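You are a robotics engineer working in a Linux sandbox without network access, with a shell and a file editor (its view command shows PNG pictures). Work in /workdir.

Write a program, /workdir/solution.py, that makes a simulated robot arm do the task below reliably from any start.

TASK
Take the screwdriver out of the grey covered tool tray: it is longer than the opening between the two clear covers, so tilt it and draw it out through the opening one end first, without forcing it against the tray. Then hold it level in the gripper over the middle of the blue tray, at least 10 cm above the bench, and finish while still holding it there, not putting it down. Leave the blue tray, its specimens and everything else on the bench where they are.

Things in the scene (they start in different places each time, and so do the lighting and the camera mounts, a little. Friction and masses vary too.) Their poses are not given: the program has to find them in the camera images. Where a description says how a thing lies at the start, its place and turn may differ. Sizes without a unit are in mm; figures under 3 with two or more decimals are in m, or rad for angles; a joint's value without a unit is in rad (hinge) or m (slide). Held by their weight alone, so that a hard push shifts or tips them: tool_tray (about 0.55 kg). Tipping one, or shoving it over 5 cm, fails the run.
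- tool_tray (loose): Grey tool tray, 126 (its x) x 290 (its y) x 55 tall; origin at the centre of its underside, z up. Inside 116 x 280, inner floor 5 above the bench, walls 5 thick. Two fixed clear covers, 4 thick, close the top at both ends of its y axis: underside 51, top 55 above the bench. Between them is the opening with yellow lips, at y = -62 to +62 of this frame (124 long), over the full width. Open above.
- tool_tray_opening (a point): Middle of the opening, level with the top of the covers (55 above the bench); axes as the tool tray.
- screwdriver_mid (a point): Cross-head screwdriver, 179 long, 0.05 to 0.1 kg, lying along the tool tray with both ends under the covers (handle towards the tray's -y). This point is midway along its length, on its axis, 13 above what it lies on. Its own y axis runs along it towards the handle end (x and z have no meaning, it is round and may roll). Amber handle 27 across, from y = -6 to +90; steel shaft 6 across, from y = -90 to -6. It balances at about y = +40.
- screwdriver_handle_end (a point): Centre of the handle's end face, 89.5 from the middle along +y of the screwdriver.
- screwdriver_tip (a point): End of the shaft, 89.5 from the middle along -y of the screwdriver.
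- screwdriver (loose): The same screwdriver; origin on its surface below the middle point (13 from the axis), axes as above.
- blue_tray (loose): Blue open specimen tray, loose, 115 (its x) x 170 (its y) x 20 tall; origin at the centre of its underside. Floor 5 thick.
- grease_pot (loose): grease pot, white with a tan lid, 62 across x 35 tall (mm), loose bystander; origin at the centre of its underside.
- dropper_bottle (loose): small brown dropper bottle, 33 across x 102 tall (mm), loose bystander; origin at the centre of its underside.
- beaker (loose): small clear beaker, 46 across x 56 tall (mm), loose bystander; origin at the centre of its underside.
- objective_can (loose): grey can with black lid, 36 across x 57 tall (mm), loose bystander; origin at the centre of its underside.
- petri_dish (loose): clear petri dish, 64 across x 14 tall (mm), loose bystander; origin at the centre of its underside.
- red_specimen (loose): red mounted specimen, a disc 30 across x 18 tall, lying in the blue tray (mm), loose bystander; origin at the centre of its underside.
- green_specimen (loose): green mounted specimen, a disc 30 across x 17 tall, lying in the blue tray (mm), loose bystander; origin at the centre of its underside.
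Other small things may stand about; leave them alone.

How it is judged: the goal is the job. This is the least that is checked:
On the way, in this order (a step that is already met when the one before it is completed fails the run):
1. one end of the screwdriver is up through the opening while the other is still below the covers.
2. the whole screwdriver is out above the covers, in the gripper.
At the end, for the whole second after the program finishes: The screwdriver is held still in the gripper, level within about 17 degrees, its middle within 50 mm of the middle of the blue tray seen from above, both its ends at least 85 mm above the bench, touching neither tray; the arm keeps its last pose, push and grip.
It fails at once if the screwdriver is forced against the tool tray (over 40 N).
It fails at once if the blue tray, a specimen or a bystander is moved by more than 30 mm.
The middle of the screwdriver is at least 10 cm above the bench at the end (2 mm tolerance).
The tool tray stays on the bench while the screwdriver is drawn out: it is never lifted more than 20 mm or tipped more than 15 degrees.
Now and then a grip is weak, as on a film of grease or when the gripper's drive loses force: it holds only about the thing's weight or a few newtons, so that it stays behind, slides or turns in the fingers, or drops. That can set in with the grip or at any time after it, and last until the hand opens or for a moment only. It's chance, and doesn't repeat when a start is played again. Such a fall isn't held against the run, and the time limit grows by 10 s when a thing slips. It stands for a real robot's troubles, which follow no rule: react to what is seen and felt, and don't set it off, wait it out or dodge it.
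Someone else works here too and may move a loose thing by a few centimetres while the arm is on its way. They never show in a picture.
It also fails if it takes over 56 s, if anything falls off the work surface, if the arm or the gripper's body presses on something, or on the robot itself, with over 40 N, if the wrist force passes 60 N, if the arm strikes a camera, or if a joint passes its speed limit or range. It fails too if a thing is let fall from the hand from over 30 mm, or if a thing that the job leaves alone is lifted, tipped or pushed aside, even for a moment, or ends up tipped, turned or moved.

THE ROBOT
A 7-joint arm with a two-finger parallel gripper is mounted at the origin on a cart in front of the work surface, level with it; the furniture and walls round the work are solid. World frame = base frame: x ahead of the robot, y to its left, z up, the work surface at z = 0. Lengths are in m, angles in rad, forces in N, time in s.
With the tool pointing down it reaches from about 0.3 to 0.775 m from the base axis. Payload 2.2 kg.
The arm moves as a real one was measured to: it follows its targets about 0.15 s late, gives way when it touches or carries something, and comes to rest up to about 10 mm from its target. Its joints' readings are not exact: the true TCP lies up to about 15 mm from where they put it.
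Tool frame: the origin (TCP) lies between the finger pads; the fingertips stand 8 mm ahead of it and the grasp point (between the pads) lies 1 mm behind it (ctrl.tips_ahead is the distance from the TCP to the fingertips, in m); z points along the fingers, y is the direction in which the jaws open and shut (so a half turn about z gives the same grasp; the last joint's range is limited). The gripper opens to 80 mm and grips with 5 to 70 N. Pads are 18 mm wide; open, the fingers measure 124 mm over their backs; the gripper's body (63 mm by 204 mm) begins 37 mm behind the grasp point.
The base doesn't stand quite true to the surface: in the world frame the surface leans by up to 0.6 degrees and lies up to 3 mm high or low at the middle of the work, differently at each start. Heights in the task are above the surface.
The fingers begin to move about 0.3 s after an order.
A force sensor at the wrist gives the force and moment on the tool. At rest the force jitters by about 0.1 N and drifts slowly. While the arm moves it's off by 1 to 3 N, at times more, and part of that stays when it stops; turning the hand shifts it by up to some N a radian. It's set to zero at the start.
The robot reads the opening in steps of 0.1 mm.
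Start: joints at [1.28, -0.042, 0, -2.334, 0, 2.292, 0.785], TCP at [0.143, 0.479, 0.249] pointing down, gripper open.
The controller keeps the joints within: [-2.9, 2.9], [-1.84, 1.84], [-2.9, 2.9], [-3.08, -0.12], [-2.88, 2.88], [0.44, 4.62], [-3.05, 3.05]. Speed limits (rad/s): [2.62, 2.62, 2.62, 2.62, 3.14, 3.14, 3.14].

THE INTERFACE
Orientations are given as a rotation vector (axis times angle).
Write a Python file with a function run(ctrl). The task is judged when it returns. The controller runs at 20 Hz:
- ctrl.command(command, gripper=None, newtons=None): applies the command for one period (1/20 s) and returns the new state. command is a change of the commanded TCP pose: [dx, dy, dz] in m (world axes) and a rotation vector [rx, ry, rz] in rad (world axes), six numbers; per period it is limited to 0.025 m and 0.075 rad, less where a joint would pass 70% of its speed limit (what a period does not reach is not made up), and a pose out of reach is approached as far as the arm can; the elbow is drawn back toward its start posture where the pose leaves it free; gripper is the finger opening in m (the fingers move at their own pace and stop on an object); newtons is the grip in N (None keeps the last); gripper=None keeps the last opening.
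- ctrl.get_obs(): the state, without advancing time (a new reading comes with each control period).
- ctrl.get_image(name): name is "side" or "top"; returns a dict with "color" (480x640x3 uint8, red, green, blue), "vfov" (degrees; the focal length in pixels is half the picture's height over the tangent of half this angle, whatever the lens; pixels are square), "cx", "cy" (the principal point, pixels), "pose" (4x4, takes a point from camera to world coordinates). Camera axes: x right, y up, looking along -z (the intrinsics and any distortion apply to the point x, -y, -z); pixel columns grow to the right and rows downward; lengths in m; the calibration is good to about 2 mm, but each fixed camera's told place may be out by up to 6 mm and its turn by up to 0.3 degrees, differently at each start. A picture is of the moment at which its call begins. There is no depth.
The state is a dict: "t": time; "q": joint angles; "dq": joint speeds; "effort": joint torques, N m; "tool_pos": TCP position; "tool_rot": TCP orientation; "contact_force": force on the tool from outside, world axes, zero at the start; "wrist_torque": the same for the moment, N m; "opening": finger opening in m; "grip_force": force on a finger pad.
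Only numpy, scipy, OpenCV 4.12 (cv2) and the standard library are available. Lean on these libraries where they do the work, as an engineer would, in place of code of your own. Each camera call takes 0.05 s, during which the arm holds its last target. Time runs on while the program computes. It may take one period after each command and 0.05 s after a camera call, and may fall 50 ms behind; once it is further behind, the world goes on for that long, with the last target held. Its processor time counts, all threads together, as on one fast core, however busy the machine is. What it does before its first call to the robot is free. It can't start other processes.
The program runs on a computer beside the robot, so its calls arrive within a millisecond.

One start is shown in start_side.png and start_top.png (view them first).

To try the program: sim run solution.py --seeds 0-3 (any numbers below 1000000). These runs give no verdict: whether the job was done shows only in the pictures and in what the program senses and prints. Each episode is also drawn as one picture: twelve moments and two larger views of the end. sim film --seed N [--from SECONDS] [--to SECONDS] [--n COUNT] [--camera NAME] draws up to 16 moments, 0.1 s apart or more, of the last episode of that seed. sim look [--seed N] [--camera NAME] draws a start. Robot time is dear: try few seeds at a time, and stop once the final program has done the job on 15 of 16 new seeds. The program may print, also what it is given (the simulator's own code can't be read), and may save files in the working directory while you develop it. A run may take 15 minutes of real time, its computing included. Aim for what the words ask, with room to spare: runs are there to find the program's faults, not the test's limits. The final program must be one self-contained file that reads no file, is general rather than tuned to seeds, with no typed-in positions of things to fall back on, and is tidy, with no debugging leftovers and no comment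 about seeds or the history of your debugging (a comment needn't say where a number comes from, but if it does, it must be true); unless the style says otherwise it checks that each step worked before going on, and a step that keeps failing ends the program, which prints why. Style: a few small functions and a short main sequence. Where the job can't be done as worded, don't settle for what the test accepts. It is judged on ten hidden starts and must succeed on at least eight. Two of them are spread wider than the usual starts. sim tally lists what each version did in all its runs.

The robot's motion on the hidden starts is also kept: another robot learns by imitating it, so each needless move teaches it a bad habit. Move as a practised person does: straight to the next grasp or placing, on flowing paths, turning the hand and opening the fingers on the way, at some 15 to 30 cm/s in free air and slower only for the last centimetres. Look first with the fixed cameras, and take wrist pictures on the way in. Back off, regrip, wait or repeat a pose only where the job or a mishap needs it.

View /workdir/start_side.png

View /workdir/start_top.png

```bash
cd /workdir; ls -la; sim --help; nproc; python3 -c "import cv2,scipy,sys;print(cv2.__version__,scipy.__version__,sys.version)"
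```

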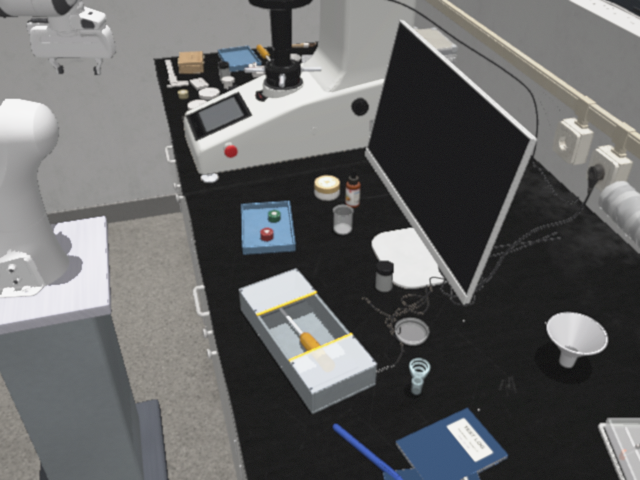

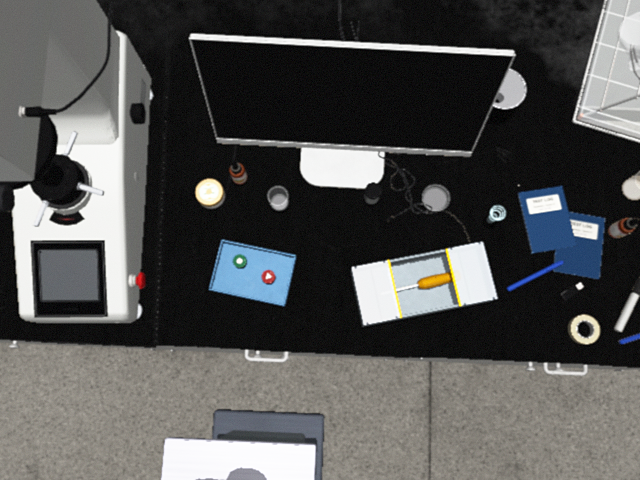

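```text
total 932
drwxr-xr-x  3 agent agent   4096 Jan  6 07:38 .
drwxr-xr-x 23 root  root    4096 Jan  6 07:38 ..
drwxr-xr-x  2 agent agent   4096 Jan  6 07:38 pics
-rw-r--r--  1 agent agent 409254 Jan  1  1970 start_side.png
-rw-r--r--  1 agent agent 531256 Jan  1  1970 start_top.png
usage: sim [-h] {run,look,film,tally} ...

positional arguments:
  {run,look,film,tally}

options:
  -h, --help            show this help message and exit
4
4.12.0 1.16.1 3.13.15 (main, Aug  5 2026, 12:25:43) [GCC 15.3.0]
```

```bash
cd /workdir; sim run --help; sim look --help; sim film --help
mkdir -p dev; cat > probe.py <<'E'
import numpy as np, cv2, pickle, time, os
def run(ctrl):
    o=ctrl.get_obs(); print(o, ctrl.tips_ahead)
    d={}
    for n in ("top","side"):
        im=ctrl.get_image(n); d[n]=im
        print(n,{k:v for k,v in im.items() if k!='color'})
    k=len([f for f in os.listdir('/workdir/dev') if f.endswith('.pkl')])
    pickle.dump(d,open('/workdir/dev/s%d_%d.pkl'%(k,os.getpid()),'wb'))
E
time sim run probe.py --seeds 0; ls dev pics
```

```text
usage: sim run [-h] [--seeds SEEDS] [--film] program

positional arguments:
  program

options:
  -h, --help     show this help message and exit
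  --seeds SEEDS
  --film
usage: sim look [-h] [--seed SEED] [--camera CAMERA]

options:
  -h, --help       show this help message and exit
  --seed SEED
  --camera CAMERA
usage: sim film [-h] [--seed SEED] [--from START] [--to STOP] [--n N]
                [--camera CAMERA]

options:
  -h, --help       show this help message and exit
  --seed SEED
  --from START
  --to STOP
  --n N
  --camera CAMERA
seed 0: ran (1.4 s)
  peaks (forces smoothed over 0.04 s; joint_speed as a share of its limit): {'wrist_N': 0.03, 'joint_speed': 0.0}
  printed:
    {'t': 0.0, 'q': array([ 1.27989073e+00, -4.24149804e-02,  1.17644920e-04, -2.33641758e+00,
           -3.62292821e-07,  2.29235477e+00,  7.85417676e-01]), 'dq': array([-1.34103184e-03, -6.27577458e-04, -1.09848381e-03, -2.46639047e-04,
            6.20942573e-04,  1.92927655e-03,  6.66892458e-05]), 'effort': array([ -0.0565759 , -27.14937051,  -0.08080386,  21.02718545,
             0.4631504 ,   2.37235291,   0.04898815]), 'tool_pos': array([0.14311223, 0.47820084, 0.24859045]), 'tool_rot': array([ 2.51907628e+00,  1.87553886e+00, -2.07054358e-03]), 'contact_force': array([0., 0., 0.]), 'wrist_torque': array([-0.00266473, -0.00172365, -0.00400818]), 'grip_force': 0.0, 'opening': 0.08054599999999999} 0.008
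    top {'vfov': 42.58720995301065, 'cx': 321.76049416652455, 'cy': 242.4136415752197, 'pose': array([[-0.00423602,  0.97708945, -0.21278692,  0.31841334],
           [-0.99998105, -0.00508953, -0.00346346, -0.15109624],
           [-0.0044671 ,  0.21276821,  0.97709249,  1.35124955],
           [ 0.        ,  0.        ,  0.        ,  1.        ]])}
    side {'vfov': 41.01782601931243, 'cx': 316.74053707611307, 'cy': 242.7767057242256, 'pose': array([[ 0.95301696,  0.1978651 , -0.22936449,  0.27896561],
           [-0.30216082,  0.56749022, -0.76593321, -1.17433267],
           [-0.02138934,  0.79925231,  0.60061489,  0.85316757],
           [ 0.        ,  0.        ,  0.        ,  1.        ]])}
1 run
dev:
s0_882.pkl

pics:

real	0m5.096s
user	0m0.025s
sys	0m0.004s
```

```bash
cd /workdir; time sim run probe.py --seeds 1-11 | grep -c ran; ls -tr dev pics; cat > mont.py <<'E'
import pickle,glob,cv2,numpy as np,os
fs=sorted(glob.glob('dev/*.pkl'),key=os.path.getmtime)
for n in ('top','side'):
    ims=[pickle.load(open(f,'rb'))[n]['color'][:,:,::-1] for f in fs[:12]]
    cv2.imwrite(f'm_{n}.png',np.vstack([np.hstack(ims[i:i+3]) for i in range(0,12,3)]))
E
python3 mont.py
```

View /workdir/m_top.png

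View /workdir/m_side.png

```text
11
pics:

dev:
s0_882.pkl
s1_914.pkl
s2_915.pkl
s3_913.pkl
s4_917.pkl
s5_945.pkl
s6_948.pkl
s7_951.pkl
s8_954.pkl
s9_977.pkl
s10_982.pkl
s11_980.pkl

real	0m12.502s
user	0m0.025s
sys	0m0.007s
```

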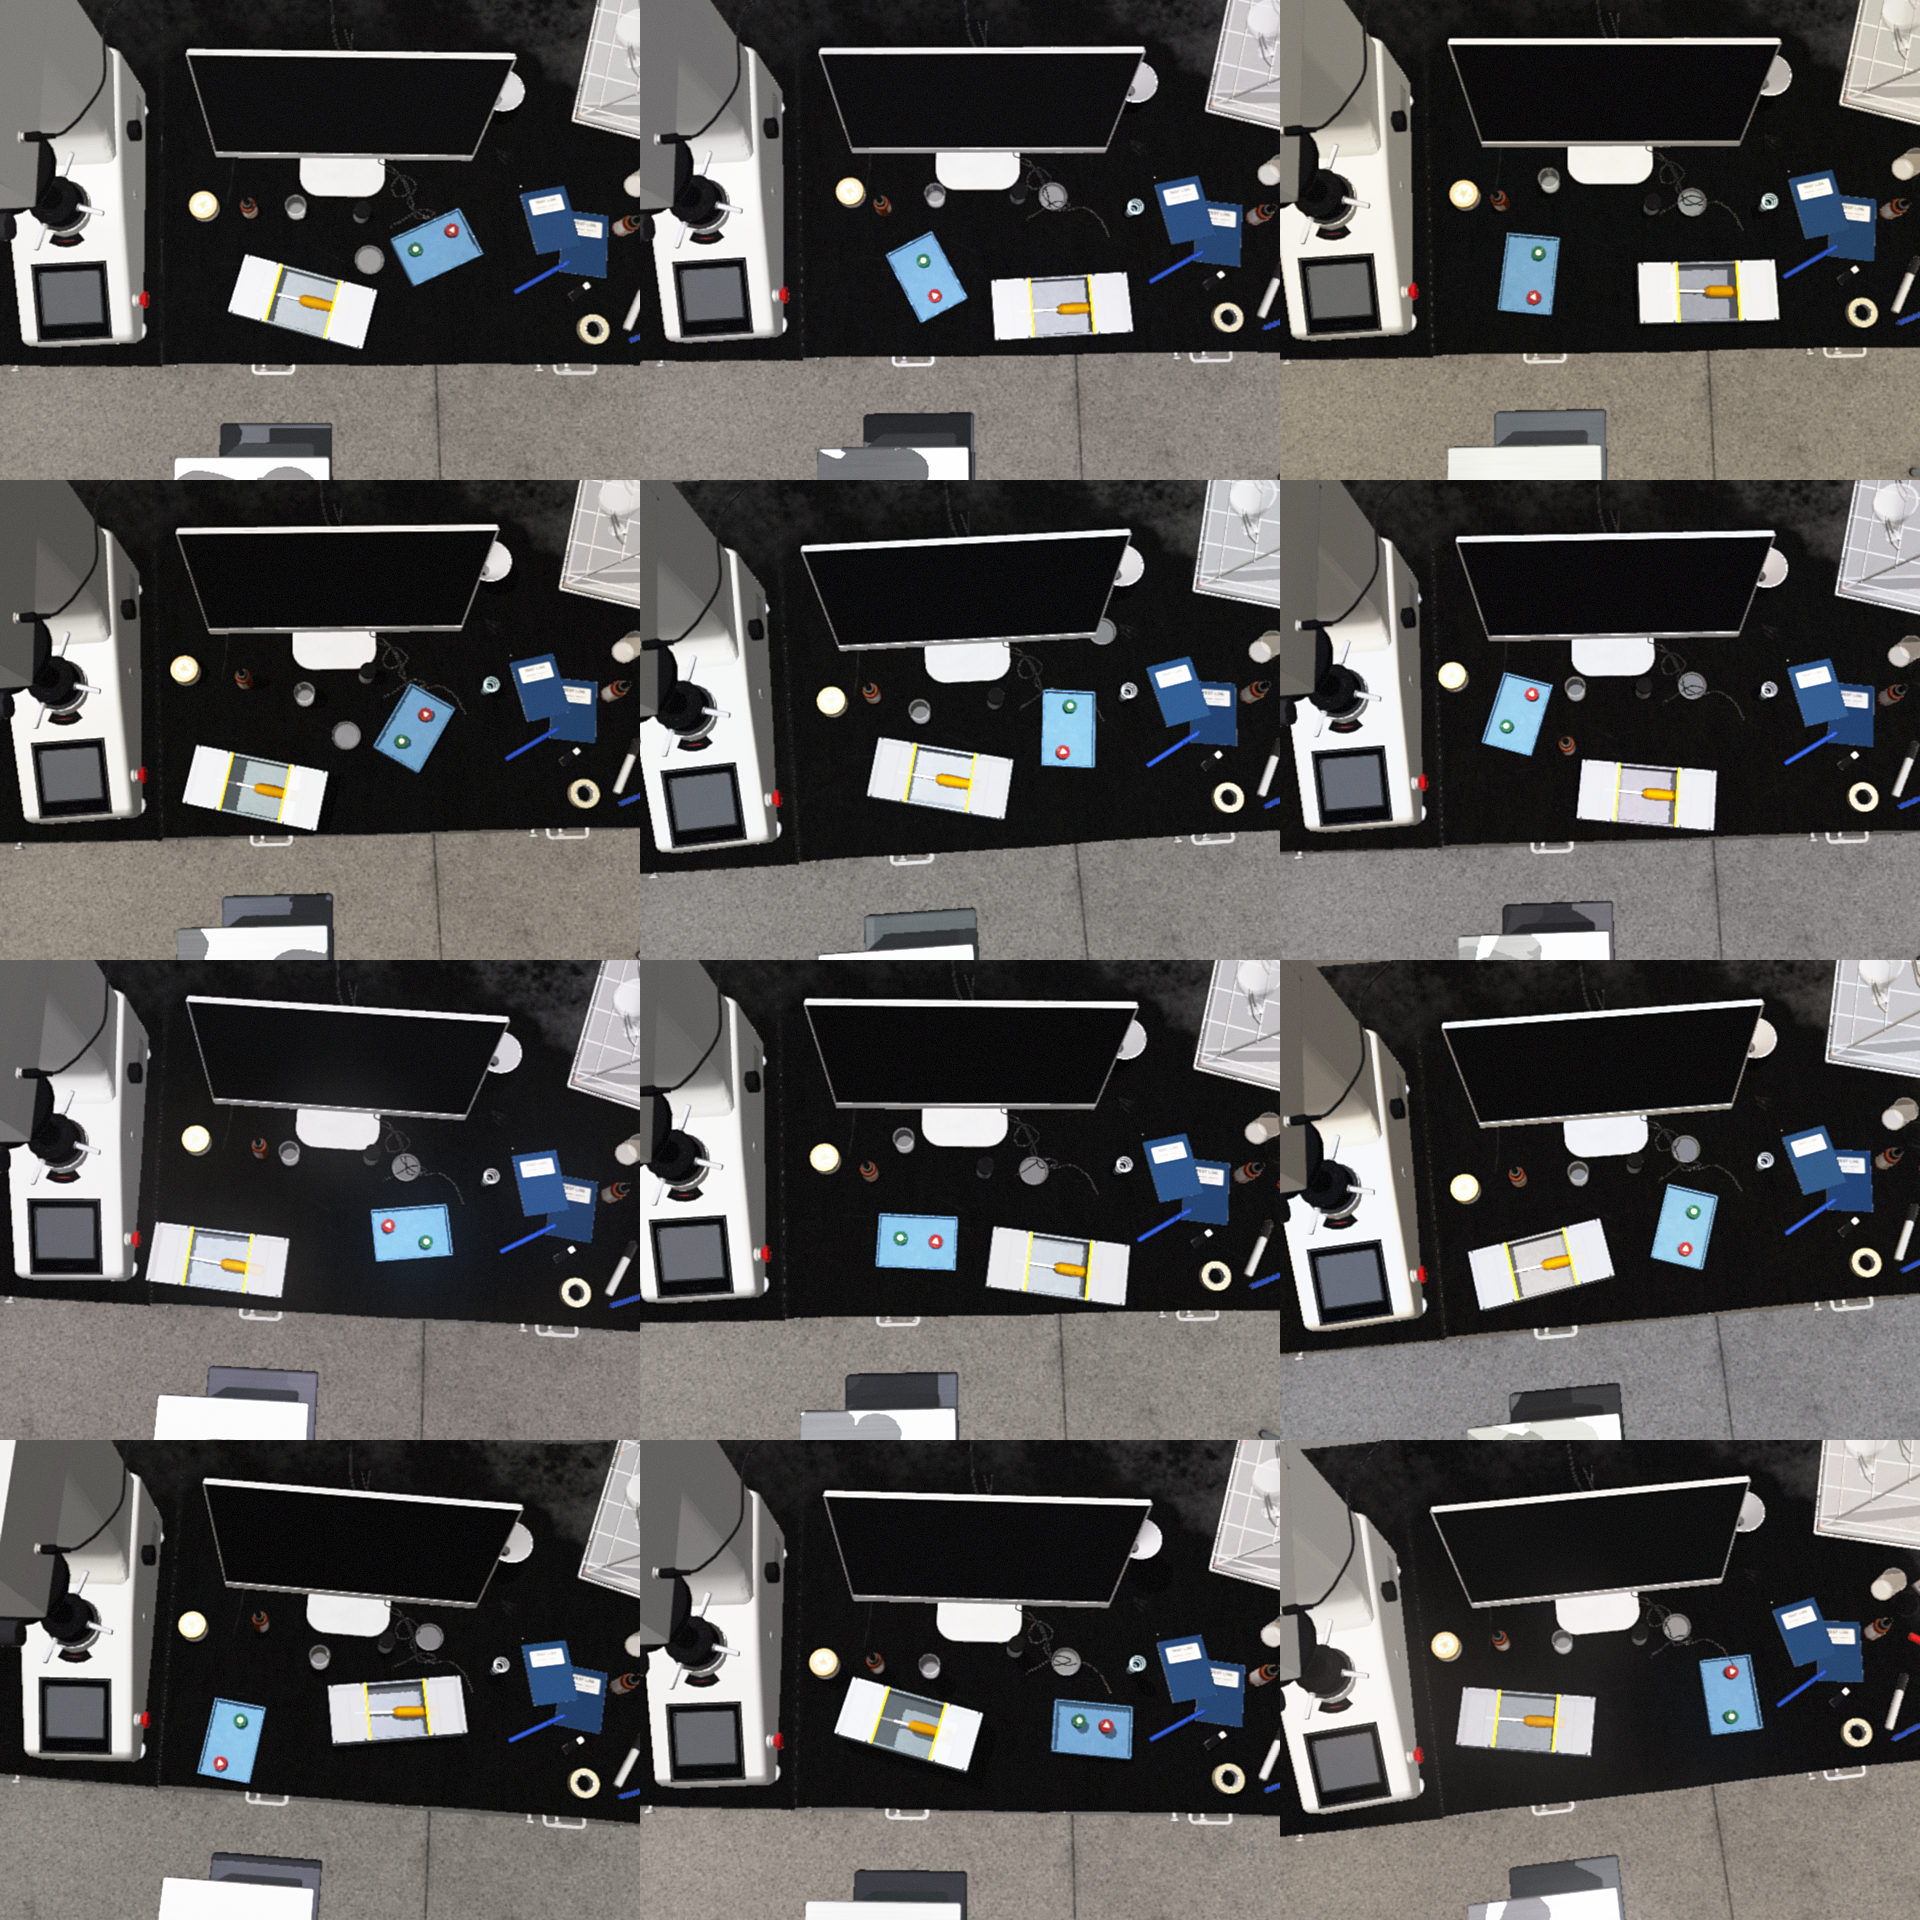

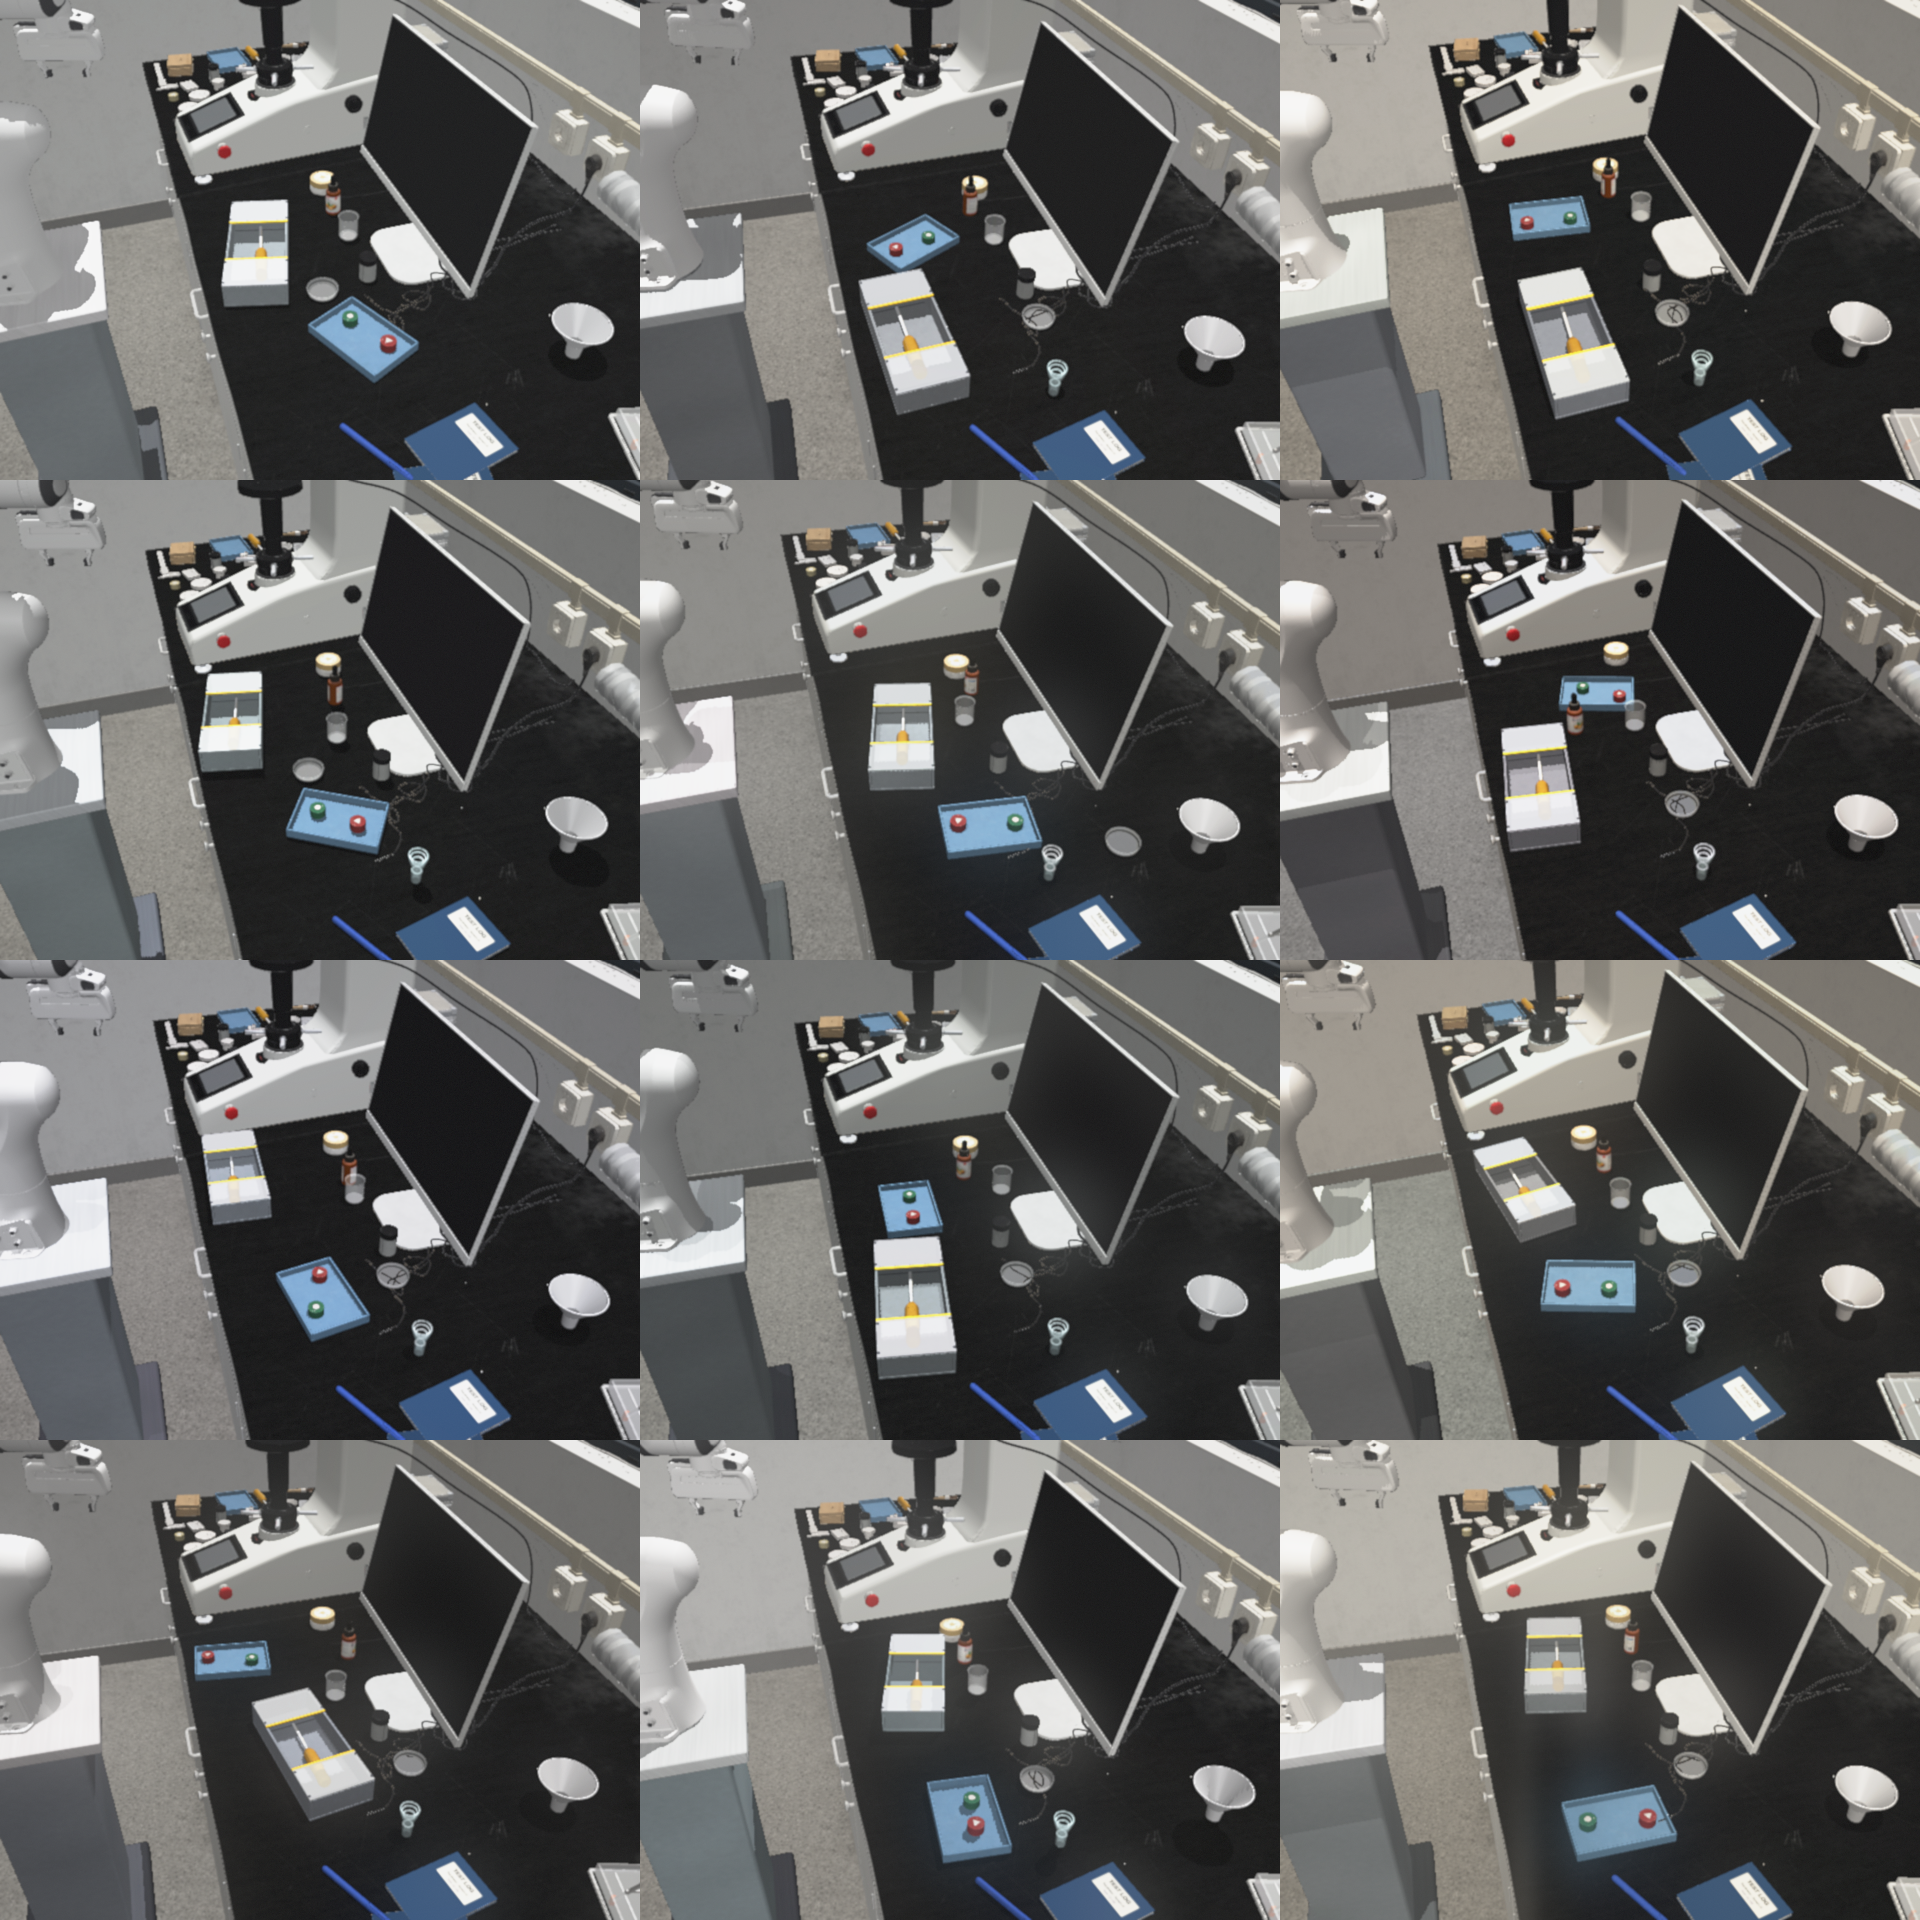

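```bash
cd /workdir; cat > zoom.py <<'E'
import pickle,glob,cv2,numpy as np,os
fs=sorted(glob.glob('dev/s*.pkl'),key=os.path.getmtime)
rows=[]
for n in ('top','side'):
  for idx in ((0,2,6),(9,10,11)):
    r=[]
    for i in idx:
        c=pickle.load(open(fs[i],'rb'))[n]['color']
        h=cv2.cvtColor(c,cv2.COLOR_RGB2HSV)
        m=(h[...,0]>12)&(h[...,0]<35)&(h[...,1]>150)&(h[...,2]>150); m[:190]=0
        v,u=np.nonzero(m);u=int(np.median(u));v=int(np.median(v))
        r.append(cv2.resize(c[v-50:v+50,u-80:u+80,::-1],None,fx=4,fy=4,interpolation=cv2.INTER_NEAREST))
    rows.append(np.hstack(r))
cv2.imwrite('z.png',np.vstack(rows))
E
python3 zoom.py
```

View /workdir/z.png

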